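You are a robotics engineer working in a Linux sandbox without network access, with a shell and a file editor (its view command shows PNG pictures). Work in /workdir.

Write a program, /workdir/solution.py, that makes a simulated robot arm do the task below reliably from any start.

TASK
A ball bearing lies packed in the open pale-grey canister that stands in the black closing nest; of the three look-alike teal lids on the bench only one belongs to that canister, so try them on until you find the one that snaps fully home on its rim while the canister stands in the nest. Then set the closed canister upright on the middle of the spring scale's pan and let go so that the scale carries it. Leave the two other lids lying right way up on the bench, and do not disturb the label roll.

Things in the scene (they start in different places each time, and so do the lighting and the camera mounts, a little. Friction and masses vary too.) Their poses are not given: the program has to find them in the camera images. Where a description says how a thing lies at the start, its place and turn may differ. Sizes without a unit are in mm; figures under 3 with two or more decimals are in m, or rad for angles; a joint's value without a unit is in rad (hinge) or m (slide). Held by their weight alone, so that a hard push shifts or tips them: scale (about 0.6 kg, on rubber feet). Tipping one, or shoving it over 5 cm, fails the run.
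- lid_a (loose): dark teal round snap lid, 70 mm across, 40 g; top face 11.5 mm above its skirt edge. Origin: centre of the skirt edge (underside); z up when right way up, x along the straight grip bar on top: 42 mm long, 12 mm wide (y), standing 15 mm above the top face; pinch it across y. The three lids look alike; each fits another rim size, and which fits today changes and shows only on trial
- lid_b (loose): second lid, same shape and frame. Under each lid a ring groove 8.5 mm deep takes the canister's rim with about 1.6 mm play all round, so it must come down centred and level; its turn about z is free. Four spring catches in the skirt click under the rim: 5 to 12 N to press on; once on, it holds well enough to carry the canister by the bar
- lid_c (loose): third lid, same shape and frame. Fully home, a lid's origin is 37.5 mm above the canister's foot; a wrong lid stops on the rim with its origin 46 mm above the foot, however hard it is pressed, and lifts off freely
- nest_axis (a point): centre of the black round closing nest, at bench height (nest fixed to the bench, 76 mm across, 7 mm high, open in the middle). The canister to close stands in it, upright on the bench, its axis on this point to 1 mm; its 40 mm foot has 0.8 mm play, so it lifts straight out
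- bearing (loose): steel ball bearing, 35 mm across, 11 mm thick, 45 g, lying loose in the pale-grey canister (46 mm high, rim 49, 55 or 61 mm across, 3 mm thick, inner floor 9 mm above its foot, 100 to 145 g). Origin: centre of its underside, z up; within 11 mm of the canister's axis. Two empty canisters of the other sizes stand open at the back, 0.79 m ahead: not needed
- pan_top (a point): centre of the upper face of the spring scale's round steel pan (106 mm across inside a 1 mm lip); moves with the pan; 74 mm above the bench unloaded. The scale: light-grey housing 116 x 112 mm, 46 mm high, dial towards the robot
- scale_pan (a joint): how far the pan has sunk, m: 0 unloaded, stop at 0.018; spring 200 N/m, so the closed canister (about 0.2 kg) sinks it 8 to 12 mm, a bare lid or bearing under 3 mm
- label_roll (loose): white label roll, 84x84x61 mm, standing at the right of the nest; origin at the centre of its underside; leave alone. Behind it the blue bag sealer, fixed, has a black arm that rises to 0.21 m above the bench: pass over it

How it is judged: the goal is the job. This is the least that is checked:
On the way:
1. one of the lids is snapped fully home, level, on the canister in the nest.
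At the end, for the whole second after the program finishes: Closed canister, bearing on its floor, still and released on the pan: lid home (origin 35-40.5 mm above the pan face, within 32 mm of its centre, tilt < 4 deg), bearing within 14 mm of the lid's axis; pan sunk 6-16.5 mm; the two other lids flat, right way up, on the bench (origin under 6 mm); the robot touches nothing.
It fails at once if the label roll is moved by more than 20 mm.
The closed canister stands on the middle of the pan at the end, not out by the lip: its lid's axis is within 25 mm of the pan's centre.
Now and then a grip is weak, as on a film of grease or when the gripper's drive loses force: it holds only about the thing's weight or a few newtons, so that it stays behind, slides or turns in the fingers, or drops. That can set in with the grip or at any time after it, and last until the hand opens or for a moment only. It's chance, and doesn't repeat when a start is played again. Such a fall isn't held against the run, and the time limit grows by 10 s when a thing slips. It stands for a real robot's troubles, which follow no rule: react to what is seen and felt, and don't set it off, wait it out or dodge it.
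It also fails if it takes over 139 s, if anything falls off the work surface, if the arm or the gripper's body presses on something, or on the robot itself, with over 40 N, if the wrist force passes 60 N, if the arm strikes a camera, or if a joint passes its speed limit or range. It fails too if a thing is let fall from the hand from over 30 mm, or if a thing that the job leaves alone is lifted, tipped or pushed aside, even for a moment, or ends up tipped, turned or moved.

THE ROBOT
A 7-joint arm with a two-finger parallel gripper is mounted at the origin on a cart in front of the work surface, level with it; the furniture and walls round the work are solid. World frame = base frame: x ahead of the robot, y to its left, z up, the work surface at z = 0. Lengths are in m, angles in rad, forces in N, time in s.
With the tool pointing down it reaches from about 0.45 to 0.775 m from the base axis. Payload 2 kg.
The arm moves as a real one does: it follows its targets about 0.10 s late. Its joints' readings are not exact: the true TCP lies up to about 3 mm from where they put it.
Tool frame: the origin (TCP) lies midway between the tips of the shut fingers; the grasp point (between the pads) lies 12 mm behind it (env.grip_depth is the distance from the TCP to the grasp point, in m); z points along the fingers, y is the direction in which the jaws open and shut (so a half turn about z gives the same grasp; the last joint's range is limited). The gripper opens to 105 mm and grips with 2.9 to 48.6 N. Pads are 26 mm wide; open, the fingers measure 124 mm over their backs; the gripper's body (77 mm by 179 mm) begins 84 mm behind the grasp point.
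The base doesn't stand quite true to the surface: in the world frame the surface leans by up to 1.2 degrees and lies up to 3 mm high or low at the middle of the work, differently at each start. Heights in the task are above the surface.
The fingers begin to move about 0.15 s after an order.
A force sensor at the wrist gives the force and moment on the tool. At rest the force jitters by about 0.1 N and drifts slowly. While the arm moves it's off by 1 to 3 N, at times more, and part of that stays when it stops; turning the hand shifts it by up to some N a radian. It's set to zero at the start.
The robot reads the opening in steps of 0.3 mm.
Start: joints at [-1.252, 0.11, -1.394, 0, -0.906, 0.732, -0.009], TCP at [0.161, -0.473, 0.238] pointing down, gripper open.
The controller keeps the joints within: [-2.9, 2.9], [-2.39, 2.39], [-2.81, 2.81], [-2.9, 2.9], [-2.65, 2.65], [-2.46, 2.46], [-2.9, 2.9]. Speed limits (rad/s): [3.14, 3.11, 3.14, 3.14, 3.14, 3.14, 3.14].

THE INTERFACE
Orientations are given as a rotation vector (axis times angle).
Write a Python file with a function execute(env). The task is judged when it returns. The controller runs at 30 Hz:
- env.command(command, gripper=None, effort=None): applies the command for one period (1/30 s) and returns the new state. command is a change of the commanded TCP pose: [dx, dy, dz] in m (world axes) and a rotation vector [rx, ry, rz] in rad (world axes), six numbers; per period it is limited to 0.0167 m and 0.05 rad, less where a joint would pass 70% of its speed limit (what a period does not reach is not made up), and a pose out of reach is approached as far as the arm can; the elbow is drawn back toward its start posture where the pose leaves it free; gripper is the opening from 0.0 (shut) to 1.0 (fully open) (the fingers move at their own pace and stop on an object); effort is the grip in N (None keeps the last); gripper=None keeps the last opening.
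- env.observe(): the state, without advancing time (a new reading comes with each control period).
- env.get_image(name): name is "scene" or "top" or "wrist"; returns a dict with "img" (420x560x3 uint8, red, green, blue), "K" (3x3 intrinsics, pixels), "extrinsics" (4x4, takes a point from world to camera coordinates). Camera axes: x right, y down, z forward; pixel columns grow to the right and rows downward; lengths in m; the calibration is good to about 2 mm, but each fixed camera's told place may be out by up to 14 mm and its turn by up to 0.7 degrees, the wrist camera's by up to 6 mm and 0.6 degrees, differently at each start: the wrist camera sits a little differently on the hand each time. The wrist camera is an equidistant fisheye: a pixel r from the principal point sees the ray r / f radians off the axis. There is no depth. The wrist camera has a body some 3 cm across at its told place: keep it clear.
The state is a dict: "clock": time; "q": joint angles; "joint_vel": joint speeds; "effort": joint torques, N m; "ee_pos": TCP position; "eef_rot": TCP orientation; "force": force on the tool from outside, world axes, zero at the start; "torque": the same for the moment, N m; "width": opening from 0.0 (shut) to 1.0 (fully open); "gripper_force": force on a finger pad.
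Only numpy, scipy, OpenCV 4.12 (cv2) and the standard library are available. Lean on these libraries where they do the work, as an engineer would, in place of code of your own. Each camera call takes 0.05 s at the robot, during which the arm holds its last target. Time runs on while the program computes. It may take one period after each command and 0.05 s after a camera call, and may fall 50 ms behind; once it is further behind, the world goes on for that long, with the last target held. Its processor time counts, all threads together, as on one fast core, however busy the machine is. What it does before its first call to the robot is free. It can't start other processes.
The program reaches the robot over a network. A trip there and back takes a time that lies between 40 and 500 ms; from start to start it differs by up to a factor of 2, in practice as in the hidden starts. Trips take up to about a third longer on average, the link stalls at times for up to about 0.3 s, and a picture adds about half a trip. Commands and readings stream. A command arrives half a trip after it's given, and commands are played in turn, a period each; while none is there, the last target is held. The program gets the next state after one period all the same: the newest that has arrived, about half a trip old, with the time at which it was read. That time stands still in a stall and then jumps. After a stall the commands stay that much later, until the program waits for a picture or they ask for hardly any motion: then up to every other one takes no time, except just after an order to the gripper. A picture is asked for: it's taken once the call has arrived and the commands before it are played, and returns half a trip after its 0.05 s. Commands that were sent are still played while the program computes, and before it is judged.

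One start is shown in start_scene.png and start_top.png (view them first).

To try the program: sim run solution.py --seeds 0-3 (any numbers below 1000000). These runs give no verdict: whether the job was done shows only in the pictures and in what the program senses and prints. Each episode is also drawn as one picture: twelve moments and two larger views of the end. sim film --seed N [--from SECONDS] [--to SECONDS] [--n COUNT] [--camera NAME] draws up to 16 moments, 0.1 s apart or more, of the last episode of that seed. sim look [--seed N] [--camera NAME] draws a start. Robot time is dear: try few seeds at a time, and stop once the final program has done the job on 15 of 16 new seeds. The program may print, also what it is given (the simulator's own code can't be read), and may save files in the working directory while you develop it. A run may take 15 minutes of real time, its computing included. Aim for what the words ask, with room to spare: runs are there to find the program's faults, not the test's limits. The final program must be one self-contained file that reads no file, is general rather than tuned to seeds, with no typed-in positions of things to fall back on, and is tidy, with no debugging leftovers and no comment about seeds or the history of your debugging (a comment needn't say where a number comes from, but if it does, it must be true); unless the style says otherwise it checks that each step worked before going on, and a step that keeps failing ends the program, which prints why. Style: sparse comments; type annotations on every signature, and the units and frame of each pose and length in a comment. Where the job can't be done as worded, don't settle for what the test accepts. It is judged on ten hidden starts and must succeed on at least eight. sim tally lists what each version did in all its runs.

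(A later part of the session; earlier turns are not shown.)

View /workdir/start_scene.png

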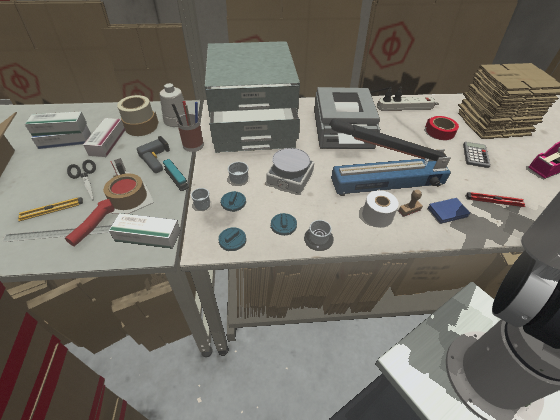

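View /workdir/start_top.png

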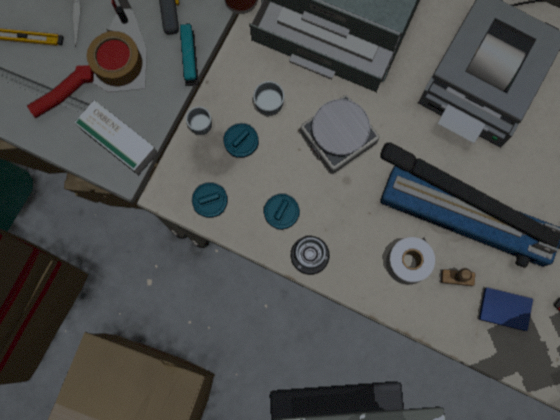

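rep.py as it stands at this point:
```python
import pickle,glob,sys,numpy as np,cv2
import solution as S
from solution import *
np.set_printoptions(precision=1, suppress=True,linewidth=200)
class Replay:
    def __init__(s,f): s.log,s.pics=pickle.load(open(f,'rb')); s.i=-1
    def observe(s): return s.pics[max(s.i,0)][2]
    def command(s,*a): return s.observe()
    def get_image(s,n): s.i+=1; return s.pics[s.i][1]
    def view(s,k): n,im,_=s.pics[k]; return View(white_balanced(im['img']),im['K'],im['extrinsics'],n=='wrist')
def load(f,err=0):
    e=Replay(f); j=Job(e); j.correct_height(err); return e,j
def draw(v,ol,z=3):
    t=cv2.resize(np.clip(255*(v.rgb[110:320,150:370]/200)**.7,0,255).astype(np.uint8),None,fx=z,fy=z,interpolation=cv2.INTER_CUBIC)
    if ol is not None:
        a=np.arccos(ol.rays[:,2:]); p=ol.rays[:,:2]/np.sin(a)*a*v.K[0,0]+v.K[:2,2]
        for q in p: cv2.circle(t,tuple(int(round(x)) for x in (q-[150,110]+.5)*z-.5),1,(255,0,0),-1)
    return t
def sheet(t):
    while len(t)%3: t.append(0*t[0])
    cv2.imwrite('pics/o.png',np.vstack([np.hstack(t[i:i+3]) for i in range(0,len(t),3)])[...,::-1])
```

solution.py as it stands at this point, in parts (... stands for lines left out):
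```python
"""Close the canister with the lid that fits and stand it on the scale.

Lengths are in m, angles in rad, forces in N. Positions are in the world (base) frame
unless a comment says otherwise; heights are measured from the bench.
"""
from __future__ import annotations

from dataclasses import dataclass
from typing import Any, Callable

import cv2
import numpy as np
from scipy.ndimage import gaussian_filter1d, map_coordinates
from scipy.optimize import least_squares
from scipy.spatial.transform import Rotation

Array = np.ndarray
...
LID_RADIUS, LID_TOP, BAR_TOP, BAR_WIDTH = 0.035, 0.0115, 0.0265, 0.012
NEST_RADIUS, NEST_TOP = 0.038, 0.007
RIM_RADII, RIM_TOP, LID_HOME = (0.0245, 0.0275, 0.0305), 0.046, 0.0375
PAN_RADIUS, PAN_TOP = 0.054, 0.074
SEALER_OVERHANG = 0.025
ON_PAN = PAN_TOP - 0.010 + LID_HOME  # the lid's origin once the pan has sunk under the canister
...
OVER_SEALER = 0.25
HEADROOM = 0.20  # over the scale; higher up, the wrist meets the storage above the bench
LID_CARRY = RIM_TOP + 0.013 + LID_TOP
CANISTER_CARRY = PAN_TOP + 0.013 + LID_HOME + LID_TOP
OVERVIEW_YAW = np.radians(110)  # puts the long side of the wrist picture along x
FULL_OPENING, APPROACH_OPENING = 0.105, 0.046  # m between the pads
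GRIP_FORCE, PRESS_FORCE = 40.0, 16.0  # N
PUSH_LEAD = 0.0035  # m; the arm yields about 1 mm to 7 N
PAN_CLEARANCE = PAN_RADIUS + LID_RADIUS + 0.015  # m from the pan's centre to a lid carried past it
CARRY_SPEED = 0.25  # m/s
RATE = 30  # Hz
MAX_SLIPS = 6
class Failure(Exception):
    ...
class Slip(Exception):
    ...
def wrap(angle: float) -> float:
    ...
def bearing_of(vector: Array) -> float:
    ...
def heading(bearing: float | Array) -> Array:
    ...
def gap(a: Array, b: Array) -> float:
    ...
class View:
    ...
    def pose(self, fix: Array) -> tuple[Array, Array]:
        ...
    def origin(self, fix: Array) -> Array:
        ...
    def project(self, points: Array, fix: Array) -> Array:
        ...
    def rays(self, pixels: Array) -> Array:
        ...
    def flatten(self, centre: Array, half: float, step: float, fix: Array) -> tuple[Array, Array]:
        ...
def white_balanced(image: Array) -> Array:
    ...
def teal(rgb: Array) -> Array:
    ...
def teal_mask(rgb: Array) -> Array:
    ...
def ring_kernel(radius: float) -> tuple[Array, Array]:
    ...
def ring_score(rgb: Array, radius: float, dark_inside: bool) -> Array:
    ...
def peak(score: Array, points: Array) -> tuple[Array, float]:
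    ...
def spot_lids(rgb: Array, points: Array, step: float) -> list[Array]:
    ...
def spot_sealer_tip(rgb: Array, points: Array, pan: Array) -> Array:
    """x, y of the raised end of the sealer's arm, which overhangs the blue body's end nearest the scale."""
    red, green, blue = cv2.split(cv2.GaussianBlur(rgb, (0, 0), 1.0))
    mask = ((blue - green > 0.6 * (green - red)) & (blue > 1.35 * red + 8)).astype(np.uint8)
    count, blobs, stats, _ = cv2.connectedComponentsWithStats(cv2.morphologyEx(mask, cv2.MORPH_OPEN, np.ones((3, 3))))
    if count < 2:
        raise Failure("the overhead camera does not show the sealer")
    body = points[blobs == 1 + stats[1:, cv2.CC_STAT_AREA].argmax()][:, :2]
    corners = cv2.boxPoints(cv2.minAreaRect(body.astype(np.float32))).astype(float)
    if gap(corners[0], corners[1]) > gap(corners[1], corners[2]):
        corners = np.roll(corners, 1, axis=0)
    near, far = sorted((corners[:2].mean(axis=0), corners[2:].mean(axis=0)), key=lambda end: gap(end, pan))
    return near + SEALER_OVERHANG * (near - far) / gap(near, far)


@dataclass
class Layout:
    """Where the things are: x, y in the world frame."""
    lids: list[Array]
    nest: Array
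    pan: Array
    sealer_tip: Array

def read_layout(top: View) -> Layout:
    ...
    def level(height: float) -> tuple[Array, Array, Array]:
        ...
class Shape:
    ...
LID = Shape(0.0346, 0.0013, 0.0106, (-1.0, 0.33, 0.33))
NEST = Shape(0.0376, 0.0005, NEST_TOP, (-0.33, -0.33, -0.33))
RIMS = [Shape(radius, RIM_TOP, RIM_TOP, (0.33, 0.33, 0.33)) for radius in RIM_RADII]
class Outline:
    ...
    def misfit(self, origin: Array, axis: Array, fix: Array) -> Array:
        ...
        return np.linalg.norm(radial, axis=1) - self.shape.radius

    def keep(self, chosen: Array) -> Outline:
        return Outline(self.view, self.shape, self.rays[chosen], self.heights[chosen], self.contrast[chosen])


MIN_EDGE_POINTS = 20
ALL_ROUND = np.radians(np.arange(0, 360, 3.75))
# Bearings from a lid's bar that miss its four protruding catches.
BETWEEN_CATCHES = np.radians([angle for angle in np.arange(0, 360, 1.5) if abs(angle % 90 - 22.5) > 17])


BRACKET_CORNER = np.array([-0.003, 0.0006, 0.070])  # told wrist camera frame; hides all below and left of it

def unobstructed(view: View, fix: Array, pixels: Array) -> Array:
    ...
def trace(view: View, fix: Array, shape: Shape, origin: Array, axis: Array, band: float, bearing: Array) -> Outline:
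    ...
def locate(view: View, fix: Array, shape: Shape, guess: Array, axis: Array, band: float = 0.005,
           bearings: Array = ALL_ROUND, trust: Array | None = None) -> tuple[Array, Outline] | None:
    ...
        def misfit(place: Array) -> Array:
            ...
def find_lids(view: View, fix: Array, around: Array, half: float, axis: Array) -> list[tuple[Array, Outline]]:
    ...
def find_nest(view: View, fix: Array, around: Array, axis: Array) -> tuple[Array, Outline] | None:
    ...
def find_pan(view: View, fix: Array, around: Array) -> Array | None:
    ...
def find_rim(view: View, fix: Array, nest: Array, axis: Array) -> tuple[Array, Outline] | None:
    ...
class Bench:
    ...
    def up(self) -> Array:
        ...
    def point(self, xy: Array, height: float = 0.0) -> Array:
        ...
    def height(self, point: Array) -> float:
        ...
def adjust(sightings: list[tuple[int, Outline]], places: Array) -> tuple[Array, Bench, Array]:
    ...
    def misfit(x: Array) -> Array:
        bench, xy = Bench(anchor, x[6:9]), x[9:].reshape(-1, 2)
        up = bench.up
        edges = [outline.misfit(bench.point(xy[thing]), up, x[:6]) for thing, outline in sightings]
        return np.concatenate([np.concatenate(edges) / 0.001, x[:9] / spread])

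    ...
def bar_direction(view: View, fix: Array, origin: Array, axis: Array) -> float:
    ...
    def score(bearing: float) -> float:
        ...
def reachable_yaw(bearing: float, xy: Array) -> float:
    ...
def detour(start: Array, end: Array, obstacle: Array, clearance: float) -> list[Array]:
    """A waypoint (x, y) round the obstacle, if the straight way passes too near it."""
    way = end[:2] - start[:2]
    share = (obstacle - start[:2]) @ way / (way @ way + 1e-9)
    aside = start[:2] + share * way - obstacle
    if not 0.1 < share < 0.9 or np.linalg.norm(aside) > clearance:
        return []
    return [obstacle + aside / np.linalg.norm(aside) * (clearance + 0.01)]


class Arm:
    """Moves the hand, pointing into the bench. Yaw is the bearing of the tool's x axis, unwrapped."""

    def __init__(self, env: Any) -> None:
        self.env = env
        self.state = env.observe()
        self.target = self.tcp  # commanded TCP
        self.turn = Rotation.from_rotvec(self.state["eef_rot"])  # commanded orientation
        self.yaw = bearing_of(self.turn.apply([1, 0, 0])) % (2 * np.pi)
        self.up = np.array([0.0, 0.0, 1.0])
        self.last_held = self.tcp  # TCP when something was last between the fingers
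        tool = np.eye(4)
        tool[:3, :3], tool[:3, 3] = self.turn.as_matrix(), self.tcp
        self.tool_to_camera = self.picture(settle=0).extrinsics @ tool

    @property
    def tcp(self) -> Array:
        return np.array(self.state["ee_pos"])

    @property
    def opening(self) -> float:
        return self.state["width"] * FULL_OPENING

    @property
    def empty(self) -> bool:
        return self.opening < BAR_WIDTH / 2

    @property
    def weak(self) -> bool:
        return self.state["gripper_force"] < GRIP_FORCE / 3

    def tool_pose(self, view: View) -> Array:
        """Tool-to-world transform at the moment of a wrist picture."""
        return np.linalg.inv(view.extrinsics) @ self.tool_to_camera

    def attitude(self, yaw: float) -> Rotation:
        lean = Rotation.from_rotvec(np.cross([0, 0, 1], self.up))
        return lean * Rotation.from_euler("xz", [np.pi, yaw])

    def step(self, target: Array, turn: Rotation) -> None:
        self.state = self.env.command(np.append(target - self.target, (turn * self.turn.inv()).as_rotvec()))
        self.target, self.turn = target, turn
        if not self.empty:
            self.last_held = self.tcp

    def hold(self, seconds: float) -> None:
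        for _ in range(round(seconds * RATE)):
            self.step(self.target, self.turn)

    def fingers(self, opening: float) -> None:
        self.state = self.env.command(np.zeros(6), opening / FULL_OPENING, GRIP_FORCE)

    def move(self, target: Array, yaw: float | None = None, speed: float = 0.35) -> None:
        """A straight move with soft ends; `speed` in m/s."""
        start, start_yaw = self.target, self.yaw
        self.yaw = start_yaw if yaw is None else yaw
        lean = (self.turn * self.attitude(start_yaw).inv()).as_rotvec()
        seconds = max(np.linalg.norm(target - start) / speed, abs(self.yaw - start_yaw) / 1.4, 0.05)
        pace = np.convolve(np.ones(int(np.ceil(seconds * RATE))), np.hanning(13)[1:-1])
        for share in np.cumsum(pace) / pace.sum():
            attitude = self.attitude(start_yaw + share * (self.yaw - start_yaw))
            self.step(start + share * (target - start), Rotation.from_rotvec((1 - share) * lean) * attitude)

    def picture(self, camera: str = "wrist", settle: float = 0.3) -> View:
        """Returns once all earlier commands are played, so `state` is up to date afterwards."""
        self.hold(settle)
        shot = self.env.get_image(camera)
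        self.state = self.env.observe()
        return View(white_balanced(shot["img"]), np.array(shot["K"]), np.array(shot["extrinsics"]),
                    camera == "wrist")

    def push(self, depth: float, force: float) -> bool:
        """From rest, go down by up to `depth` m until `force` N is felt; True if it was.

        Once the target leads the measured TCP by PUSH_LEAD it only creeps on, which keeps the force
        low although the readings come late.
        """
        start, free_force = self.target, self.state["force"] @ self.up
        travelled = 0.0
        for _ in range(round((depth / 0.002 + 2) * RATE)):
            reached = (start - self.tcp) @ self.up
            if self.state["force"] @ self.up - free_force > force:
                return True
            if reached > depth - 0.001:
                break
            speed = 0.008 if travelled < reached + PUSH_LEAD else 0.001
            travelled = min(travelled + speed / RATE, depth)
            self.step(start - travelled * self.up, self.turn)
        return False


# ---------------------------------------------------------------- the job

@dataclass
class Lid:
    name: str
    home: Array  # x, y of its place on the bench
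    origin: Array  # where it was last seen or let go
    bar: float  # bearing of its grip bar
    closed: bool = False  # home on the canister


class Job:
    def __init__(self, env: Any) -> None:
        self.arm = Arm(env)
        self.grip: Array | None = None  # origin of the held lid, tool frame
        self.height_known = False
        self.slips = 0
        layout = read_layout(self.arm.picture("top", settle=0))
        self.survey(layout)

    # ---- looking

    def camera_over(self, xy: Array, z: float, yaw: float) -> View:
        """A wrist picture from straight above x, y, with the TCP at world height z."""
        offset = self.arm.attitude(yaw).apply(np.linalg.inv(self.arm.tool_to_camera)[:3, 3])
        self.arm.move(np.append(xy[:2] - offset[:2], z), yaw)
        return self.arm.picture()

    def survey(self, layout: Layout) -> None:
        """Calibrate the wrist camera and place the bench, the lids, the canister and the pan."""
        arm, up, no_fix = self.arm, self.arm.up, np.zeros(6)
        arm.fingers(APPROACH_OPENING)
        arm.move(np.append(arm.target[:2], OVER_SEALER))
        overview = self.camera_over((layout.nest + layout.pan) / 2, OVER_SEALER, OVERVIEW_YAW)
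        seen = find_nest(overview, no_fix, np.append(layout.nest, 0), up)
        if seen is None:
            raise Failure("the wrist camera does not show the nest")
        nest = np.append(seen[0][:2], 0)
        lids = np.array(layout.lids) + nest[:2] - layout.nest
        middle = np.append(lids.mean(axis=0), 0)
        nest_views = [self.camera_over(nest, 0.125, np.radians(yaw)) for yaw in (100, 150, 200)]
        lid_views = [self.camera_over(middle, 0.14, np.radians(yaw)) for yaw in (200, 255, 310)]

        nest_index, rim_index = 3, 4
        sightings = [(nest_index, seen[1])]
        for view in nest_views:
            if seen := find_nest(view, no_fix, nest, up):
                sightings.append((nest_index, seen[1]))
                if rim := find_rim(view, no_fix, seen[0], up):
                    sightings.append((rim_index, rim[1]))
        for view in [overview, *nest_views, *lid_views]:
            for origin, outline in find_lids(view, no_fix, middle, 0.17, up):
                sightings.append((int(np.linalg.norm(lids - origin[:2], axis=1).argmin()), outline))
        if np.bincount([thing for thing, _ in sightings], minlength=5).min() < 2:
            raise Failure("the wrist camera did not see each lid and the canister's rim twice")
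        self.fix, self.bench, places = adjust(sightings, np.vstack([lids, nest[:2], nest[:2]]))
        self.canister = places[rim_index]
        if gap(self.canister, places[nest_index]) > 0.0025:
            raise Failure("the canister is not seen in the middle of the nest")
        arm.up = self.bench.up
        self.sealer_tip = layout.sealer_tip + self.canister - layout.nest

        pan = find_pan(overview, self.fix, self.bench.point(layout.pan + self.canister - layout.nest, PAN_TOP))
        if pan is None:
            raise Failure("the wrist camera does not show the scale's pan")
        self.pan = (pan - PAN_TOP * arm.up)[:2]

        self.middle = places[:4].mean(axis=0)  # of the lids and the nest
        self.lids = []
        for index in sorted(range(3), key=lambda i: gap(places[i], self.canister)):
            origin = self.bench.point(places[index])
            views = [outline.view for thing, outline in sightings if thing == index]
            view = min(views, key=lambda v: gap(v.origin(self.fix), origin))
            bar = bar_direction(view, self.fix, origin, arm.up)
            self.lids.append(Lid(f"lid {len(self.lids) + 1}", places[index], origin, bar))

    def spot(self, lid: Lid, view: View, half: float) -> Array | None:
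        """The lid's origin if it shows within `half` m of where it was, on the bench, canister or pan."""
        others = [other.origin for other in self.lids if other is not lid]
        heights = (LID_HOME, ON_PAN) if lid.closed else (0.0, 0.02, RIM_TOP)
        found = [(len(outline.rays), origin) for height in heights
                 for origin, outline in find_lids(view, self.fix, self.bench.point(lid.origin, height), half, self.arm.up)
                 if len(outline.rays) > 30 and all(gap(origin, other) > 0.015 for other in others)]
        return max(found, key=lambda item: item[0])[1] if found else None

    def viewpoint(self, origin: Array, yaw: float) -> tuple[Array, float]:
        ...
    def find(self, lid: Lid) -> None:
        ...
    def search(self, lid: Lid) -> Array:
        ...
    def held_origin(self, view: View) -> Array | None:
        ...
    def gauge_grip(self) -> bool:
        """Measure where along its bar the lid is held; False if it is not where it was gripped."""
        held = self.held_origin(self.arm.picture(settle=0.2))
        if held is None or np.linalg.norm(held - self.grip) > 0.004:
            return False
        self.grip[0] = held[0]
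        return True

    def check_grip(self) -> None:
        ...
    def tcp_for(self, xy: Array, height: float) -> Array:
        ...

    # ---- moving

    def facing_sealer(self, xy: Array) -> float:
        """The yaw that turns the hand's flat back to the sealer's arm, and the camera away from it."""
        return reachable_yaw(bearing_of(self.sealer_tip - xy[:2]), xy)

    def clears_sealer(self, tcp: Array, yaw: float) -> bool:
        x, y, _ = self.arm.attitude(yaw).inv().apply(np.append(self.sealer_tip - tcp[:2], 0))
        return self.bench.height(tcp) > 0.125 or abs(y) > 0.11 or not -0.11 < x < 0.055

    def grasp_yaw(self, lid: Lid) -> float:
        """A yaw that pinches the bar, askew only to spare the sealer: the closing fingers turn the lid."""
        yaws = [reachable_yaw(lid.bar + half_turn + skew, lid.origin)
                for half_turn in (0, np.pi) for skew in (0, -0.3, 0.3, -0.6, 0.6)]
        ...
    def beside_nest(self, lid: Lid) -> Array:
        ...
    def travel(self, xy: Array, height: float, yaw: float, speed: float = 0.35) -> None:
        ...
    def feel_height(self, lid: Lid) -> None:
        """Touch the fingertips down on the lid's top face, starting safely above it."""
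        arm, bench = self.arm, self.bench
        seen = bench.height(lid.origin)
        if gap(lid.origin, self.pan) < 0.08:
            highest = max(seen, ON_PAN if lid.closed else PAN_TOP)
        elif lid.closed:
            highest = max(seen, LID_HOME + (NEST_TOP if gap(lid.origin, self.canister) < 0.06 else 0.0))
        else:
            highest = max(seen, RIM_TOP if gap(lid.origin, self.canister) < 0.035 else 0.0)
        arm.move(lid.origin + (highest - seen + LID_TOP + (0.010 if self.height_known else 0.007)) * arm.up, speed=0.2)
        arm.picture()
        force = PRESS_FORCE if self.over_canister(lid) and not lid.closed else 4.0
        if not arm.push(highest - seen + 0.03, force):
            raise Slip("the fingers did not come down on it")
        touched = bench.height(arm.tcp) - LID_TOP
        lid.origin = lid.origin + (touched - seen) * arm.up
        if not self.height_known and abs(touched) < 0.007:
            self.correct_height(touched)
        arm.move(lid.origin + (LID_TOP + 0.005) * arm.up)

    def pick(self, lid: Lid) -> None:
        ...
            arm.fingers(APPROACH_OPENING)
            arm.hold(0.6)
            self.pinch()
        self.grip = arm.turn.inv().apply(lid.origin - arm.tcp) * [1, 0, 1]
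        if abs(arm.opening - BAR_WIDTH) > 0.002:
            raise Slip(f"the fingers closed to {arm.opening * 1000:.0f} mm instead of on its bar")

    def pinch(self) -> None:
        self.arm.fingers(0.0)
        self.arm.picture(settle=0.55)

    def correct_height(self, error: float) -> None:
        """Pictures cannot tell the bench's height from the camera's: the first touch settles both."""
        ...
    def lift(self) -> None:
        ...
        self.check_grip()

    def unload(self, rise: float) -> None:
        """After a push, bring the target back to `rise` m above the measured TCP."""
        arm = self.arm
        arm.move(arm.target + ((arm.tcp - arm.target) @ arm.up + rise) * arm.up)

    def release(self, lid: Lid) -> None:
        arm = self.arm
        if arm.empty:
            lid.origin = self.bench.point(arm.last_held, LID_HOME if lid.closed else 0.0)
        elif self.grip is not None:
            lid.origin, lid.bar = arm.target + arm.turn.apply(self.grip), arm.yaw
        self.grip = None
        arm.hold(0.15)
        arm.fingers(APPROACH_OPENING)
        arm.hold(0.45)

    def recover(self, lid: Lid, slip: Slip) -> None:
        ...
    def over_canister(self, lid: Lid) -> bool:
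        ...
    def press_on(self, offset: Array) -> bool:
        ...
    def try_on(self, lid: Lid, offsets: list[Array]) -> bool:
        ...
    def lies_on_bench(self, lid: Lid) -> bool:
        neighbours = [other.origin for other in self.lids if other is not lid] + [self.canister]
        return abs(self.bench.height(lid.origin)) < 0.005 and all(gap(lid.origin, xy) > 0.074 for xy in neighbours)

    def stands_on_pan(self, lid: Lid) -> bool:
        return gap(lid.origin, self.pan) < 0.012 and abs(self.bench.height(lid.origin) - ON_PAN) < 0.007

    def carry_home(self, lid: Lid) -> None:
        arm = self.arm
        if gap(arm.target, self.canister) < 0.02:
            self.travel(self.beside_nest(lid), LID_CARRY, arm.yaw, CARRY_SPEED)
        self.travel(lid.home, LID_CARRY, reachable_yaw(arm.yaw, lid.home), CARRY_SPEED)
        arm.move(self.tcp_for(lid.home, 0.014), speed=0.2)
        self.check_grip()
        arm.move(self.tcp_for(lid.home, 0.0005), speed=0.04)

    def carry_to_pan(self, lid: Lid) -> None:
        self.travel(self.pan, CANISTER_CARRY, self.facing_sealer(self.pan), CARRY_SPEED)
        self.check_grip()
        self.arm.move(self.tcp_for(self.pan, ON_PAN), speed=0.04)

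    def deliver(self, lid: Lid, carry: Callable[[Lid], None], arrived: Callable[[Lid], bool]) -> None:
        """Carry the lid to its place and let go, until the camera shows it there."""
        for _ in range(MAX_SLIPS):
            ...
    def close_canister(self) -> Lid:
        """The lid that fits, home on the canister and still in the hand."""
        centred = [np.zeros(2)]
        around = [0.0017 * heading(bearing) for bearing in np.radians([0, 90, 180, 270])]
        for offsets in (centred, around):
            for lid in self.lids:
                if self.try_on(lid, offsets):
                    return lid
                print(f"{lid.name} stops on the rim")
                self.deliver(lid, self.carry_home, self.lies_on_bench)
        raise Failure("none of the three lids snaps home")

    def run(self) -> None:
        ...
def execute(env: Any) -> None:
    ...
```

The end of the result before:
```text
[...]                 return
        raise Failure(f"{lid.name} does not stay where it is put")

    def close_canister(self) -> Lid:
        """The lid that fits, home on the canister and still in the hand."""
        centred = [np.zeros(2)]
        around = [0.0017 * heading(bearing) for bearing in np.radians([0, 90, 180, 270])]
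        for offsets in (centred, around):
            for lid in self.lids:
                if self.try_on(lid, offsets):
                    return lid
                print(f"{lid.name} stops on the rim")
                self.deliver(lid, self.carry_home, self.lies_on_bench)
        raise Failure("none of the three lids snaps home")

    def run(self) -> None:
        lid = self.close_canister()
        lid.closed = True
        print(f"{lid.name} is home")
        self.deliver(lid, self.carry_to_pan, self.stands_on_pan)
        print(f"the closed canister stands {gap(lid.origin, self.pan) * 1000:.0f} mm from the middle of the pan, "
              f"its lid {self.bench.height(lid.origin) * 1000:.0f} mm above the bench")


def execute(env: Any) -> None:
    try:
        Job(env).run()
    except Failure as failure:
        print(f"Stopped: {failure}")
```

```bash
cd /workdir; cat > v14.py <<'E'
from rep import *
adj=S.adjust
def a2(s,p):
    f,b,xy=adj(s,p); print(np.bincount([t for t,_ in s]),{o.shape.radius for t,o in s if t==4},'worst %.2f'%max(1000*np.sqrt((o.misfit(b.point(xy[t]),b.up,f)**2).mean()) for t,o in s),'rim-nest %.2f'%(1000*gap(xy[3],xy[4])),[len(o.rays) for t,o in s if t>2]); return f,b,xy
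S.adjust=a2
for f in sorted(glob.glob('d/run_*'))[3:]: load(f)
E
python3 v14.py
echo "clift cmid" > plan.txt; sim run inj.py --seeds 6 | grep -v held_origin; echo "edge cedge" > plan.txt; sim run inj.py --seeds 11 | grep -v held_origin
```

```text
[3 4 3 4 3] {0.0305} worst 0.46 rim-nest 0.11 [74, 94, 96, 96, 95, 96, 96]
[5 3 4 4 3] {0.0275} worst 0.51 rim-nest 0.16 [72, 94, 92, 94, 93, 96, 94]
[3 4 4 4 3] {0.0275} worst 0.35 rim-nest 0.20 [81, 96, 95, 96, 95, 96, 94]
[3 4 4 4 3] {0.0245} worst 0.45 rim-nest 0.20 [83, 96, 92, 96, 95, 96, 93]
[4 3 4 4 3] {0.0275} worst 0.29 rim-nest 0.26 [72, 93, 95, 94, 94, 93, 96]
[4 4 5 4 3] {0.0275} worst 0.53 rim-nest 0.08 [85, 96, 92, 96, 92, 96, 93]
[6 4 4 4 3] {0.0245} worst 0.43 rim-nest 0.16 [95, 96, 96, 96, 96, 96, 96]
[3 4 4 4 3] {0.0245} worst 0.40 rim-nest 0.24 [83, 96, 92, 96, 94, 96, 93]
[4 4 4 4 3] {0.0245} worst 0.37 rim-nest 0.26 [93, 91, 96, 96, 96, 95, 96]
[4 3 4 4 3] {0.0275} worst 0.30 rim-nest 0.22 [72, 95, 95, 92, 94, 95, 95]
[3 4 5 4 3] {0.0275} worst 0.45 rim-nest 0.38 [78, 95, 93, 95, 94, 96, 95]
seed 6: ran (46.08 s, 0.78 s of it while the program computed)
  peaks (forces smoothed over 0.04 s; joint_speed as a share of its limit): {'wrist_N': 26.47, 'joint_speed': 0.51}
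  printed:
       [15.1 #8] survey (array([  1.2,   0.5,  -2.4,  -4. ,  -1.3, -14.3]), array([  1.7, -14.8,   0.5]), array([494.9,  66.1]), array([693.9,  -8.9]), array([-1., -1.]), array([592.8, -72.9]))
       [17.4 #9] find (array([596. , 228.6]), 0.4, 72)
       [21.2 #10] correct_height -1.3
       [23.2 #11] pick (-0.0, array([ 0.3,  0. , 11.5]))
    pressed down to 37.0 mm above the bench
       [32.5 #15] press_on [-0.7  0.8  0. ]
    lid 1 is home
       INJECT clift 34.1417
    lid 1: it has left the fingers
    Stopped: lid 1 is nowhere to be seen lying right way up
    saved d/inj_1799219531569.pkl
seed 6 drawn, picture: /workdir/pics/film_52_6.png
1 run
seed 11: ran (84.26 s, 0.77 s of it while the program computed)
  peaks (forces smoothed over 0.04 s; joint_speed as a share of its limit): {'wrist_N': 30.21, 'joint_speed': 0.53}
  printed:
       [15.9 #8] survey (array([ 0.3,  3.2,  5.1, -2.9,  7.9, -9.3]), array([-2.7,  5.3, -7.1]), array([458.8, -10.8]), array([655.8,  15.2]), array([-1.,  0.]), array([590.7, -71.9]))
       [17.6 #9] find (array([575.9, 113.9]), -0.7, 140)
       [21.8 #10] correct_height -2.1
    lid 1: the grip is weak
       [25.7 #12] pick (-0.0, array([-0.4,  0. , 13.6]))
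       INJECT edge 29.3083
    lid 1: it has left the fingers
       [34.6 #17] find (array([507.1,  35.3]), 0.2, 156)
       [40.7 #19] pick (6.6, array([-0.5, -0. , 13.6]))
    lid 1: it has slid or turned in the fingers
       [50.6 #22] find (array([576.6, 113.5]), -0.7, 156)
    lid 1: the grip is weak
       [55.3 #24] pick (0.0, array([-0.4, -0. , 13.1]))
    pressed down to 37.2 mm above the bench
       [64.6 #28] press_on [ 0.5 -0.3  0. ]
    lid 1 is home
       INJECT cedge 67.8833
    lid 1: it has left the fingers
    Stopped: lid 1 is nowhere to be seen lying right way up
    saved d/inj_1799219764616.pkl
seed 11 drawn, picture: /workdir/pics/film_53_11.png
1 run
```

```bash
cd /workdir; python3 - <<'E'
import pickle,cv2,numpy as np
r=[]
for f in ('d/inj_1799219531569.pkl','d/inj_1799219764616.pkl'):
    log,pics=pickle.load(open(f,'rb')); print(len(pics)); r.append(np.hstack([p[1]['img'] for p in pics[-3:]]))
cv2.imwrite('pics/o.png',np.vstack(r)[...,::-1])
E
```

View /workdir/pics/o.png

```text
20
34
```

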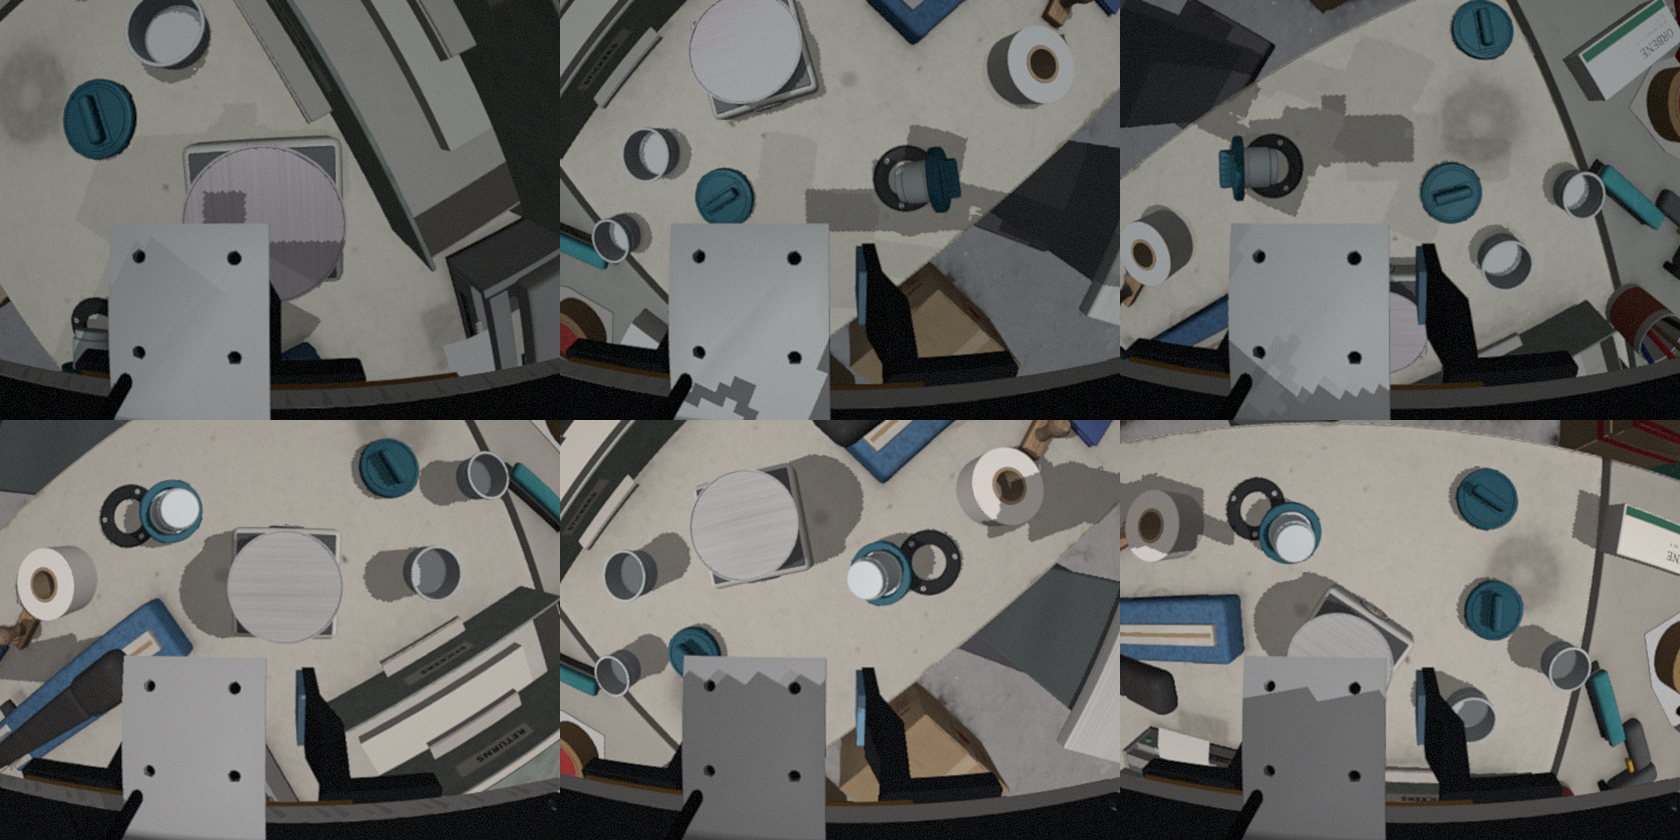

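```bash
cd /workdir; python3 - <<'E'
s=open('solution.py').read()
def rep(a,b):
    global s
    assert s.count(a)==1,(s.count(a),a)
    s=s.replace(a,b)
def between(a,b,new):
    global s
    i=s.index(a); j=s.index(b,i); s=s[:i]+new+s[j:]
between('"""Close the','from __future__','''"""Close the canister with the lid that fits and stand it on the scale.

The overhead camera gives a rough layout. Wrist pictures from several sides then fix the
wrist camera's mounting, the bench plane and the things' places in one least-squares fit.
Each lid is pressed on in turn, and the height at which it stops tells whether it is home.

Lengths are in m, angles in rad, forces in N. Points, directions and bearings (angles about z
from x) are in the world frame unless a comment says otherwise. A "height" is above the bench.
"""
''')
between("class Job:","    # ---- looking",'''class Job:
    fix: Array  # wrist camera's mounting error, camera frame: shift in m, then rotation vector in rad
    bench: Bench
    lids: list[Lid]  # nearest to the nest first
    # Places on the bench: x, y in m, world frame.
    canister: Array
    pan: Array
    sealer_tip: Array
    middle: Array  # of the lids and the nest, where nothing tall is near

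    def __init__(self, env: Any) -> None:
        self.arm = Arm(env)
        self.grip: Array | None = None  # origin of the held lid, m, tool frame
        self.height_known = False
        self.slips = 0
        self.survey(read_layout(self.arm.picture("top", settle=0)))

''')
rep('''        if np.bincount([thing for thing, _ in sightings], minlength=5).min() < 2:
            raise Failure("the wrist camera did not see each lid and the canister's rim twice")
''','''        counts = np.bincount([thing for thing, _ in sightings], minlength=5)
        if counts[:3].sum() < 5 or counts[rim_index] < 2:
            raise Failure("the wrist camera saw too little of the lids or of the canister's rim")
''')
rep("x[:9] / spread])","x[:9] / spread, (xy - places).ravel() / 0.05])")
rep("if thing == index]\n","if thing == index] or lid_views\n")
rep("np.linalg.norm(held - self.grip) > 0.004","np.linalg.norm(held - self.grip) > 0.003")
rep("abs(touched) < 0.007","abs(touched) < 0.010")
rep('''        found = [(len(outline.rays), origin) for height in heights
                 for origin, outline in find_lids(view, self.fix, self.bench.point(lid.origin, height), half, self.arm.up)
''','''        guesses = [self.bench.point(lid.origin, height) for height in heights]
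        found = [(len(outline.rays), origin) for guess in guesses
                 for origin, outline in find_lids(view, self.fix, guess, half, self.arm.up)
''')
rep('''    home: Array  # x, y of its place on the bench
    origin: Array  # where it was last seen or let go
    bar: float  # bearing of its grip bar
''','''    home: Array  # its place on the bench: x, y in m, world frame
    origin: Array  # where it was last seen or let go, m, world frame
    bar: float  # bearing of its grip bar, rad
''')
rep("self.tcp  # commanded TCP","self.tcp  # commanded TCP, m, world frame")
rep("# commanded orientation","# commanded, tool to world")
rep("self.up = np.array([0.0, 0.0, 1.0])","self.up = np.array([0.0, 0.0, 1.0])  # the bench's normal")
rep('''"""Where the things are: x, y in the world frame."""''','''"""Where the things are: x, y in m, world frame."""''')
rep('''    def pinch(self)''','''    def pinch(self)''')
rep('''    def release(self, lid: Lid) -> None:
''','''    def release(self, lid: Lid) -> None:
        """Open the fingers and note where the lid is likely to be."""
''')
rep('''    def carry_to_pan(self, lid: Lid) -> None:
''','''    def carry_to_pan(self, lid: Lid) -> None:
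        """Lower the canister until the pan's spring carries it."""
''')
rep('''    def carry_home(self, lid: Lid) -> None:
''','''    def carry_home(self, lid: Lid) -> None:
        """Lower the lid onto its place on the bench."""
''')
rep('''        centred = [np.zeros(2)]
''','''        centred = [np.zeros(2)]  # offsets from the canister's axis: x, y in m
''')
rep('''    def clears_sealer(self, tcp: Array, yaw: float) -> bool:
''','''    def clears_sealer(self, tcp: Array, yaw: float) -> bool:
        """Whether the gripper's body and camera, a box in the tool's x and y, miss the sealer's arm."""
''')
rep("ALL_ROUND = np.radians(np.arange(0, 360, 3.75))","ALL_ROUND = np.radians(np.arange(0, 360, 3.75))")
open('solution.py','w').write(s)
E
sed -n '1,392p' solution.py; awk 'length>120' solution.py; python3 -m pyflakes solution.py 2>&1 | head
```

```bash
cd /workdir; echo "cmid" > plan.txt; sim run inj.py --seeds 6 | grep -v held_origin
cat > bias.py <<'E'
import sys; sys.path.insert(0,'/workdir')
import numpy as np, solution as S, dev
def execute(env):
    run=S.Job.run
    def r2(self): self.canister=self.canister+[0.0016,0.0016]; return run(self)
    S.Job.run=r2; dev.execute(env)
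E
sim run bias.py --seeds 11 | grep -v held_origin
```

```text
"""Close the canister with the lid that fits and stand it on the scale.

The overhead camera gives a rough layout. Wrist pictures from several sides then fix the
wrist camera's mounting, the bench plane and the things' places in one least-squares fit.
Each lid is pressed on in turn, and the height at which it stops tells whether it is home.

Lengths are in m, angles in rad, forces in N. Points, directions and bearings (angles about z
from x) are in the world frame unless a comment says otherwise. A "height" is above the bench.
"""
from __future__ import annotations

from dataclasses import dataclass
from typing import Any, Callable

import cv2
import numpy as np
from scipy.ndimage import gaussian_filter1d, map_coordinates
from scipy.optimize import least_squares
from scipy.spatial.transform import Rotation

Array = np.ndarray
cv2.setNumThreads(1)

# Sizes and heights of the things, m.
LID_RADIUS, LID_TOP, BAR_TOP, BAR_WIDTH = 0.035, 0.0115, 0.0265, 0.012
NEST_RADIUS, NEST_TOP = 0.038, 0.007
RIM_RADII, RIM_TOP, LID_HOME = (0.0245, 0.0275, 0.0305), 0.046, 0.0375
PAN_RADIUS, PAN_TOP = 0.054, 0.074
SEALER_OVERHANG = 0.025
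ON_PAN = PAN_TOP - 0.010 + LID_HOME  # the lid's origin once the pan has sunk under the canister

# Heights of the TCP above the bench, m.
OVER_SEALER = 0.25
HEADROOM = 0.20  # over the scale; higher up, the wrist meets the storage above the bench
LID_CARRY = RIM_TOP + 0.013 + LID_TOP
CANISTER_CARRY = PAN_TOP + 0.013 + LID_HOME + LID_TOP

OVERVIEW_YAW = np.radians(110)  # puts the long side of the wrist picture along x
FULL_OPENING, APPROACH_OPENING = 0.105, 0.046  # m between the pads
GRIP_FORCE, PRESS_FORCE = 40.0, 16.0  # N
PUSH_LEAD = 0.0035  # m; the arm yields about 1 mm to 7 N
PAN_CLEARANCE = PAN_RADIUS + LID_RADIUS + 0.015  # m from the pan's centre to a lid carried past it
CARRY_SPEED = 0.25  # m/s
RATE = 30  # Hz
MAX_SLIPS = 6


class Failure(Exception):
    """A step that could not be done; the message says why."""


class Slip(Exception):
    """The hand does not hold the lid as it should; it is worth gripping again."""


def wrap(angle: float) -> float:
    return (angle + np.pi) % (2 * np.pi) - np.pi


def bearing_of(vector: Array) -> float:
    return float(np.arctan2(vector[1], vector[0]))


def heading(bearing: float | Array) -> Array:
    return np.array([np.cos(bearing), np.sin(bearing)])


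def gap(a: Array, b: Array) -> float:
    """Distance between two points in x and y."""
    return float(np.linalg.norm(a[:2] - b[:2]))


# ---------------------------------------------------------------- pictures

@dataclass
class View:
    rgb: Array  # float32 picture
    K: Array
    extrinsics: Array  # world to camera, as told
    fisheye: bool

    def pose(self, fix: Array) -> tuple[Array, Array]:
        """World-to-camera rotation and shift after `fix` (camera frame: m, then rad)."""
        turn = cv2.Rodrigues(fix[3:])[0]
        return turn @ self.extrinsics[:3, :3], turn @ self.extrinsics[:3, 3] + fix[:3]

    def origin(self, fix: Array) -> Array:
        turn, shift = self.pose(fix)
        return -turn.T @ shift

    def project(self, points: Array, fix: Array) -> Array:
        """Pixels (column, row) of world points."""
        turn, shift = self.pose(fix)
        cam = points @ turn.T + shift
        if self.fisheye:
            off_axis = np.linalg.norm(cam[..., :2], axis=-1, keepdims=True) + 1e-12
            flat = cam[..., :2] / off_axis * np.arctan2(off_axis, cam[..., 2:])
        else:
            flat = cam[..., :2] / cam[..., 2:]
        return flat * np.diag(self.K)[:2] + self.K[:2, 2]

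    def rays(self, pixels: Array) -> Array:
        """Unit directions of fisheye pixels, camera frame."""
        flat = (pixels - self.K[:2, 2]) / np.diag(self.K)[:2]
        angle = np.linalg.norm(flat, axis=-1, keepdims=True)
        return np.concatenate([flat * np.sinc(angle / np.pi), np.cos(angle)], axis=-1)

    def flatten(self, centre: Array, half: float, step: float, fix: Array) -> tuple[Array, Array]:
        """The level square round `centre` as a picture (columns x, rows y), and its points."""
        count = round(half / step)
        x, y = np.meshgrid(*[np.arange(-count, count + 1) * step] * 2)
        points = centre + np.stack([x, y, np.zeros_like(x)], axis=-1)
        pixels = self.project(points, fix).astype(np.float32)
        return cv2.remap(self.rgb, pixels, None, cv2.INTER_LINEAR, borderMode=cv2.BORDER_REPLICATE), points


def white_balanced(image: Array) -> Array:
    """The picture with the tint of its pale, nearly grey parts (mostly the bench) taken out."""
    sample = image[::6, ::6].reshape(-1, 3) + 1.0
    tint, brightness = sample / sample.mean(axis=1, keepdims=True), sample.mean(axis=1)
    pale = (brightness >= np.median(brightness)) & (np.ptp(tint, axis=1) < 0.35)
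    return (image / np.median(tint[pale], axis=0)).astype(np.float32)


def teal(rgb: Array) -> Array:
    """Linear in the colour, and near zero on grey things whether lit or shaded."""
    return (rgb[..., 1] + rgb[..., 2]) / 2 - rgb[..., 0]


def teal_mask(rgb: Array) -> Array:
    rgb = cv2.GaussianBlur(rgb, (0, 0), 1.0)
    red, green, blue = cv2.split(rgb)
    return (teal(rgb) > 0.09 * (green + blue) + 3) & (blue - green < 0.65 * (green - red) + 2) & (blue > 0.9 * green)


def ring_kernel(radius: float) -> tuple[Array, Array]:
    """Weights on a circle of `radius` pixels, and each cell's bearing from the centre."""
    size = int(radius) + 4
    x, y = np.meshgrid(*[np.arange(-size, size + 1)] * 2)
    weights = np.exp(-0.5 * (np.hypot(x, y) - radius) ** 2)
    return weights / weights.sum(), np.arctan2(y, x)


def ring_score(rgb: Array, radius: float, dark_inside: bool) -> Array:
    """For each pixel, how well edges follow a circle of `radius` pixels round it (at most 1)."""
    grey = np.log(cv2.GaussianBlur(rgb.mean(axis=-1), (0, 0), 1.0) + 10)
    gx, gy = (cv2.Sobel(grey, cv2.CV_32F, *order) / 8 for order in ((1, 0), (0, 1)))
    size, bearing = cv2.cartToPolar(gx, gy)
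    strength = size / (size + (0.06 if dark_inside else 0.015))
    order = 1 if dark_inside else 2
    weights, radial = ring_kernel(radius)
    return sum(cv2.filter2D(strength * wave(order * bearing), -1, weights * wave(order * radial))
               for wave in (np.cos, np.sin))


def peak(score: Array, points: Array) -> tuple[Array, float]:
    index = np.unravel_index(np.argmax(score), score.shape)
    return points[index], float(score[index])


def spot_lids(rgb: Array, points: Array, step: float) -> list[Array]:
    """Centres of the lid-sized teal discs in a flattened picture, best first."""
    size = round((LID_RADIUS + 0.008) / step)
    distance = np.hypot(*np.meshgrid(*[np.arange(-size, size + 1) * step] * 2))
    disc = distance <= LID_RADIUS
    collar = ~disc & (distance <= size * step)
    kernel = disc / disc.sum() - 0.5 * collar / collar.sum()
    score = cv2.filter2D(teal_mask(rgb).astype(np.float32), -1, kernel, borderType=cv2.BORDER_CONSTANT)
    lids = []
    while True:
        centre, best = peak(score, points)
        if best < 0.65:
            return lids
        lids.append(centre)
        score[np.linalg.norm(points - centre, axis=-1) < 1.5 * LID_RADIUS] = 0


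def spot_sealer_tip(rgb: Array, points: Array, pan: Array) -> Array:
    """x, y of the raised end of the sealer's arm, which overhangs the blue body's end nearest the scale."""
    red, green, blue = cv2.split(cv2.GaussianBlur(rgb, (0, 0), 1.0))
    mask = ((blue - green > 0.6 * (green - red)) & (blue > 1.35 * red + 8)).astype(np.uint8)
    count, blobs, stats, _ = cv2.connectedComponentsWithStats(cv2.morphologyEx(mask, cv2.MORPH_OPEN, np.ones((3, 3))))
    if count < 2:
        raise Failure("the overhead camera does not show the sealer")
    body = points[blobs == 1 + stats[1:, cv2.CC_STAT_AREA].argmax()][:, :2]
    corners = cv2.boxPoints(cv2.minAreaRect(body.astype(np.float32))).astype(float)
    if gap(corners[0], corners[1]) > gap(corners[1], corners[2]):
        corners = np.roll(corners, 1, axis=0)
    near, far = sorted((corners[:2].mean(axis=0), corners[2:].mean(axis=0)), key=lambda end: gap(end, pan))
    return near + SEALER_OVERHANG * (near - far) / gap(near, far)


@dataclass
class Layout:
    """Where the things are: x, y in m, world frame."""
    lids: list[Array]
    nest: Array
    pan: Array
    sealer_tip: Array


def read_layout(top: View) -> Layout:
    """Rough places of the things, from the overhead camera."""
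    step, no_fix = 0.002, np.zeros(6)

    def level(height: float) -> tuple[Array, Array, Array]:
        rgb, points = top.flatten(np.array([0.55, 0.0, height]), 0.45, step, no_fix)
        reach = np.linalg.norm(points[..., :2], axis=-1)
        return rgb, points, (reach > 0.40) & (reach < 0.81)

    rgb, points, in_reach = level(NEST_TOP)
    lids = [lid[:2] for lid in spot_lids(rgb, points, step) if 0.40 < np.linalg.norm(lid[:2]) < 0.81][:3]
    if len(lids) < 3:
        raise Failure(f"the overhead camera shows {len(lids)} lids instead of three")
    for lid in lids:
        in_reach &= np.linalg.norm(points[..., :2] - lid, axis=-1) > 0.05
    nest, nest_score = peak(ring_score(rgb, NEST_RADIUS / step, True) * in_reach, points)

    rgb, points, in_reach = level(PAN_TOP)
    pan, pan_score = peak(ring_score(rgb, PAN_RADIUS / step, False) * in_reach, points)
    if min(nest_score, pan_score) < 0.25:
        raise Failure("the overhead camera does not show both the nest and the scale")

    rgb, points, _ = level(NEST_TOP)
    return Layout(lids, nest[:2], pan[:2], spot_sealer_tip(rgb, points, pan))


# ---------------------------------------------------------------- round outlines

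@dataclass(frozen=True)
class Shape:
    """An upright cylinder's outline, m above the thing's origin."""
    radius: float
    near_edge: float  # height of the outline on the side that faces the camera
    far_edge: float
    colour: tuple[float, float, float]  # red, green, blue weights that are higher inside than outside


LID = Shape(0.0346, 0.0013, 0.0106, (-1.0, 0.33, 0.33))
NEST = Shape(0.0376, 0.0005, NEST_TOP, (-0.33, -0.33, -0.33))
RIMS = [Shape(radius, RIM_TOP, RIM_TOP, (0.33, 0.33, 0.33)) for radius in RIM_RADII]


@dataclass
class Outline:
    """Edge points of one thing in one wrist picture."""
    view: View
    shape: Shape
    rays: Array  # camera frame
    heights: Array  # m above the thing's origin
    contrast: Array  # brightness step across the edge, as a share of the brightness

    def misfit(self, origin: Array, axis: Array, fix: Array) -> Array:
        """How far each edge point lies outside the shape if it stands at `origin` along `axis`, m."""
        turn, shift = self.view.pose(fix)
        eye, rays = -turn.T @ shift - origin, self.rays @ turn
        along = (self.heights - eye @ axis) / (rays @ axis)
        radial = eye + along[:, None] * rays - self.heights[:, None] * axis
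        return np.linalg.norm(radial, axis=1) - self.shape.radius

    def keep(self, chosen: Array) -> Outline:
        return Outline(self.view, self.shape, self.rays[chosen], self.heights[chosen], self.contrast[chosen])


MIN_EDGE_POINTS = 20
ALL_ROUND = np.radians(np.arange(0, 360, 3.75))
# Bearings from a lid's bar that miss its four protruding catches.
BETWEEN_CATCHES = np.radians([angle for angle in np.arange(0, 360, 1.5) if abs(angle % 90 - 22.5) > 17])


BRACKET_CORNER = np.array([-0.003, 0.0006, 0.070])  # told wrist camera frame; hides all below and left of it


def unobstructed(view: View, fix: Array, pixels: Array) -> Array:
    """Which wrist pixels lie in the picture and clear of the hand and its bracket."""
    column, row = pixels[..., 0], pixels[..., 1]
    turn, shift = view.extrinsics[:3, :3], view.extrinsics[:3, 3]
    right, top = view.project(turn.T @ (BRACKET_CORNER - shift), fix)
    margin = 6 if fix.any() else 35
    hand = (row > 305) | ((row > top - margin) & (column < right + margin))
    return ~hand & (column > 2) & (column < 557) & (row > 2)


def trace(view: View, fix: Array, shape: Shape, origin: Array, axis: Array, band: float, bearing: Array) -> Outline:
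    """At each bearing, the steepest edge within `band` m of where the shape's outline is expected."""
    outward = np.stack([np.cos(bearing), np.sin(bearing), np.zeros_like(bearing)], axis=1)
    outward -= np.outer(outward @ axis, axis)
    outward /= np.linalg.norm(outward, axis=1, keepdims=True)
    facing = outward @ (view.origin(fix) - origin) > shape.radius
    heights = np.where(facing, shape.near_edge, shape.far_edge)
    step = 0.0001
    radii = shape.radius + np.arange(-band, band + step, step)
    pixels = view.project(origin + heights[:, None, None] * axis + radii[:, None] * outward[:, None], fix)
    radial = pixels[:, -1:] - pixels[:, :1]
    tangent = radial[..., ::-1] * [1, -1] / np.linalg.norm(radial, axis=-1, keepdims=True)
    colours = np.mean([cv2.remap(view.rgb, (pixels + aside * tangent).astype(np.float32), None, cv2.INTER_CUBIC)
                       for aside in (-1.5, 0.0, 1.5)], axis=0)
    fall = -gaussian_filter1d(colours @ np.array(shape.colour), 4, axis=1, order=1, mode="nearest")
    rows, at = np.arange(len(bearing)), fall.argmax(axis=1)
    steepness, edge = fall[rows, at], pixels[rows, at]
    good = unobstructed(view, fix, edge) & (steepness > 0.3) & (at > 4) & (at < len(radii) - 5)
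    if shape is LID:
        good &= teal(colours[rows, np.maximum(at - 15, 0)]) > 4
    contrast = steepness / (colours[rows, at].mean(axis=1) + 10)
    return Outline(view, shape, view.rays(edge), heights, contrast).keep(good)


def locate(view: View, fix: Array, shape: Shape, guess: Array, axis: Array, band: float = 0.005,
           bearings: Array = ALL_ROUND, trust: Array | None = None) -> tuple[Array, Outline] | None:
    """Origin of the shape near `guess` and its edge points, or None if it is not there.

    Each row of `trust` is a direction, scaled by how firmly the guess holds along it.
    """
    trust = 0.05 * axis[None] if trust is None else trust
    origin = guess
    for width in (band, 0.0025, 0.0015):
        outline = trace(view, fix, shape, origin, axis, width, bearings)
        if len(outline.rays) < MIN_EDGE_POINTS:
            return None

        def misfit(place: Array) -> Array:
            return np.append(outline.misfit(place, axis, fix), trust @ (place - guess)) * 1000

        origin = least_squares(misfit, origin, loss="cauchy", f_scale=width * 150, x_scale=0.001, max_nfev=15).x
    outline = outline.keep(np.abs(outline.misfit(origin, axis, fix)) < 0.0005)
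    return (origin, outline) if len(outline.rays) >= MIN_EDGE_POINTS else None


def find_lids(view: View, fix: Array, around: Array, half: float, axis: Array) -> list[tuple[Array, Outline]]:
    """Origins and outlines of the lids in the square round `around`, nearest to it first."""
    step = 0.002
    spots = spot_lids(*view.flatten(around + 0.006 * axis, half, step, fix), step)
    found = [locate(view, fix, LID, spot - 0.006 * axis, axis) for spot in spots]
    return sorted((lid for lid in found if lid), key=lambda lid: np.linalg.norm(lid[0] - around))


def find_nest(view: View, fix: Array, around: Array, axis: Array) -> tuple[Array, Outline] | None:
    step = 0.001
    rgb, points = view.flatten(around + NEST_TOP * axis, 0.085, step, fix)
    close = np.linalg.norm(points - around, axis=-1) < 0.04
    spot, _ = peak(ring_score(rgb, NEST_RADIUS / step, True) * close, points)
    return locate(view, fix, NEST, spot - NEST_TOP * axis, axis, 0.003)


def find_pan(view: View, fix: Array, around: Array) -> Array | None:
    """Centre of the pan's face, near `around`."""
    step = 0.001
    rgb, points = view.flatten(around, 0.10, step, fix)
    close = np.linalg.norm(points - around, axis=-1) < 0.04
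    spot, score = peak(ring_score(rgb, PAN_RADIUS / step, False) * close, points)
    return spot if score > 0.25 else None


def find_rim(view: View, fix: Array, nest: Array, axis: Array) -> tuple[Array, Outline] | None:
    """The canister's foot and rim outline: of the three sizes, the one that stands out best from the nest."""
    found = [locate(view, fix, shape, nest, axis, 0.0025) for shape in RIMS]
    found = [rim for rim in found if rim and abs((rim[0] - nest) @ axis) < 0.010]
    return max(found, key=lambda rim: rim[1].contrast.sum(), default=None)


@dataclass
class Bench:
    """The bench plane: its height (m) at the world point `anchor` and its slopes along x and y."""
    anchor: Array
    plane: Array

    @property
    def up(self) -> Array:
        normal = np.append(-self.plane[1:], 1.0)
        return normal / np.linalg.norm(normal)

    def point(self, xy: Array, height: float = 0.0) -> Array:
        """The world point `height` m above the bench point at x, y."""
        z = self.plane[0] + self.plane[1:] @ (xy[:2] - self.anchor)
        return np.append(xy[:2], z) + height * self.up

    def height(self, point: Array) -> float:
        return float((point - self.point(point)) @ self.up)


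def adjust(sightings: list[tuple[int, Outline]], places: Array) -> tuple[Array, Bench, Array]:
    """Fit the wrist camera's mounting error, the bench and the places (x, y) of things on it to all outlines."""
    anchor = places.mean(axis=0)
    spread = np.array([0.004] * 3 + [0.008] * 3 + [0.003, 0.012, 0.012])

    def misfit(x: Array) -> Array:
        bench, xy = Bench(anchor, x[6:9]), x[9:].reshape(-1, 2)
        up = bench.up
        edges = [outline.misfit(bench.point(xy[thing]), up, x[:6]) for thing, outline in sightings]
        return np.concatenate([np.concatenate(edges) / 0.001, x[:9] / spread, (xy - places).ravel() / 0.05])

    x = least_squares(misfit, np.append(np.zeros(9), places), method="lm", x_scale=0.001).x
solution.py:17:1: 'scipy.ndimage.map_coordinates' imported but unused
```

```text
seed 6: ran (59.76 s, 0.66 s of it while the program computed)
  peaks (forces smoothed over 0.04 s; joint_speed as a share of its limit): {'wrist_N': 24.43, 'joint_speed': 0.51}
  printed:
       [14.9 #8] survey (array([  1.2,   0.5,  -2.4,  -4. ,  -1.5, -14.2]), array([  1.7, -13.3,  -0.1]), array([494.9,  66.1]), array([693.9,  -8.9]), array([-1., -1.]), array([592.9, -72.9]))
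       [17.2 #9] find (array([596. , 228.6]), 0.2, 72)
       [20.9 #10] correct_height -1.3
       [23.0 #11] pick (-0.0, array([ 0.1,  0. , 11.5]))
    pressed down to 37.1 mm above the bench
       [32.3 #15] press_on [-0.9  1.5  0. ]
    lid 1 is home
       INJECT cmid 34.7083
    lid 1: it has left the fingers
       [40.9 #18] search [572.8  37.6  36.6]
       [44.6 #19] find (array([572.8,  37.4]), 36.7, 87)
       [51.1 #21] pick (36.8, array([-0.1,  0. , 11.5]))
       [58.2 #24] find (array([695.4,  -9.8]), 100.2, 36)
    the closed canister stands 2 mm from the middle of the pan, its lid 100 mm above the bench
    saved d/inj_1799219971123.pkl
seed 6 drawn, picture: /workdir/pics/film_54_6.png
1 run
seed 11: ran (138.6 s, 0.94 s of it while the program computed)
  peaks (forces smoothed over 0.04 s; joint_speed as a share of its limit): {'wrist_N': 29.72, 'joint_speed': 0.51}
  printed:
       [15.8 #8] survey (array([ 0.3,  3.1,  5.2, -3.2,  7.8, -9.5]), array([-2.6,  5.7, -7.3]), array([458.8, -10.8]), array([655.8,  15.2]), array([-1.,  0.]), array([590.8, -71.9]))
       [17.6 #9] find (array([575.9, 113.9]), -0.5, 138)
       [21.8 #10] correct_height -2.1
       [23.9 #11] pick (-0.0, array([-0. , -0. , 13.1]))
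    pressed down to 45.4 mm above the bench
       [32.2 #15] press_on [ 0.3  0.7 -0. ]
    lid 1 stops on the rim
       [40.1 #18] find (array([576.2, 113.5]), -0.6, 153)
       [42.9 #19] find (array([568.9, 233.7]), -0.3, 33)
       [45.9 #20] pick (0.0, array([ 0.1, -0. , 13.2]))
    pressed down to 45.6 mm above the bench
       [54.9 #24] press_on [0.6 0.2 0. ]
    lid 2 stops on the rim
       [63.2 #27] find (array([569.3, 233.9]), -0.5, 153)
       [64.8 #28] find (array([690. , 188.7]), -0.2, 153)
    lid 3: the grip is weak
       [69.6 #30] pick (0.0, array([ 0.1, -0. , 13. ]))
    lid 3: it has slid or turned in the fingers
       [79.8 #34] find (array([460.5,  -8.6]), 47.0, 152)
       [87.0 #36] pick (45.5, array([-0.4, -0. , 13.5]))
    pressed down to 43.5 mm above the bench
       [94.8 #40] press_on [0.9 0.3 0. ]
    lid 3 stops on the rim
    lid 3: it has slid or turned in the fingers
       [105.7 #43] find (array([682. , 174.9]), -0.4, 153)
       [107.3 #44] find (array([576.1, 113.5]), -0.5, 153)
       [110.3 #45] pick (0.0, array([-0.5,  0. , 13.2]))
    pressed down to 45.5 mm above the bench
       [118.2 #49] press_on [ 2.9 -0.   0. ]
    pressed down to 45.5 mm above the bench
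       [122.7 #51] press_on [ 1.2  1.2 -0. ]
    pressed down to 37.2 mm above the bench
       [128.8 #53] press_on [-1.  -0.1 -0. ]
    lid 1 is home
       [137.0 #56] find (array([655.4,  15.6]), 100.7, 50)
    the closed canister stands 1 mm from the middle of the pan, its lid 101 mm above the bench
    saved d/run_1799220293141.pkl
seed 11 drawn, picture: /workdir/pics/film_55_11.png
1 run
```

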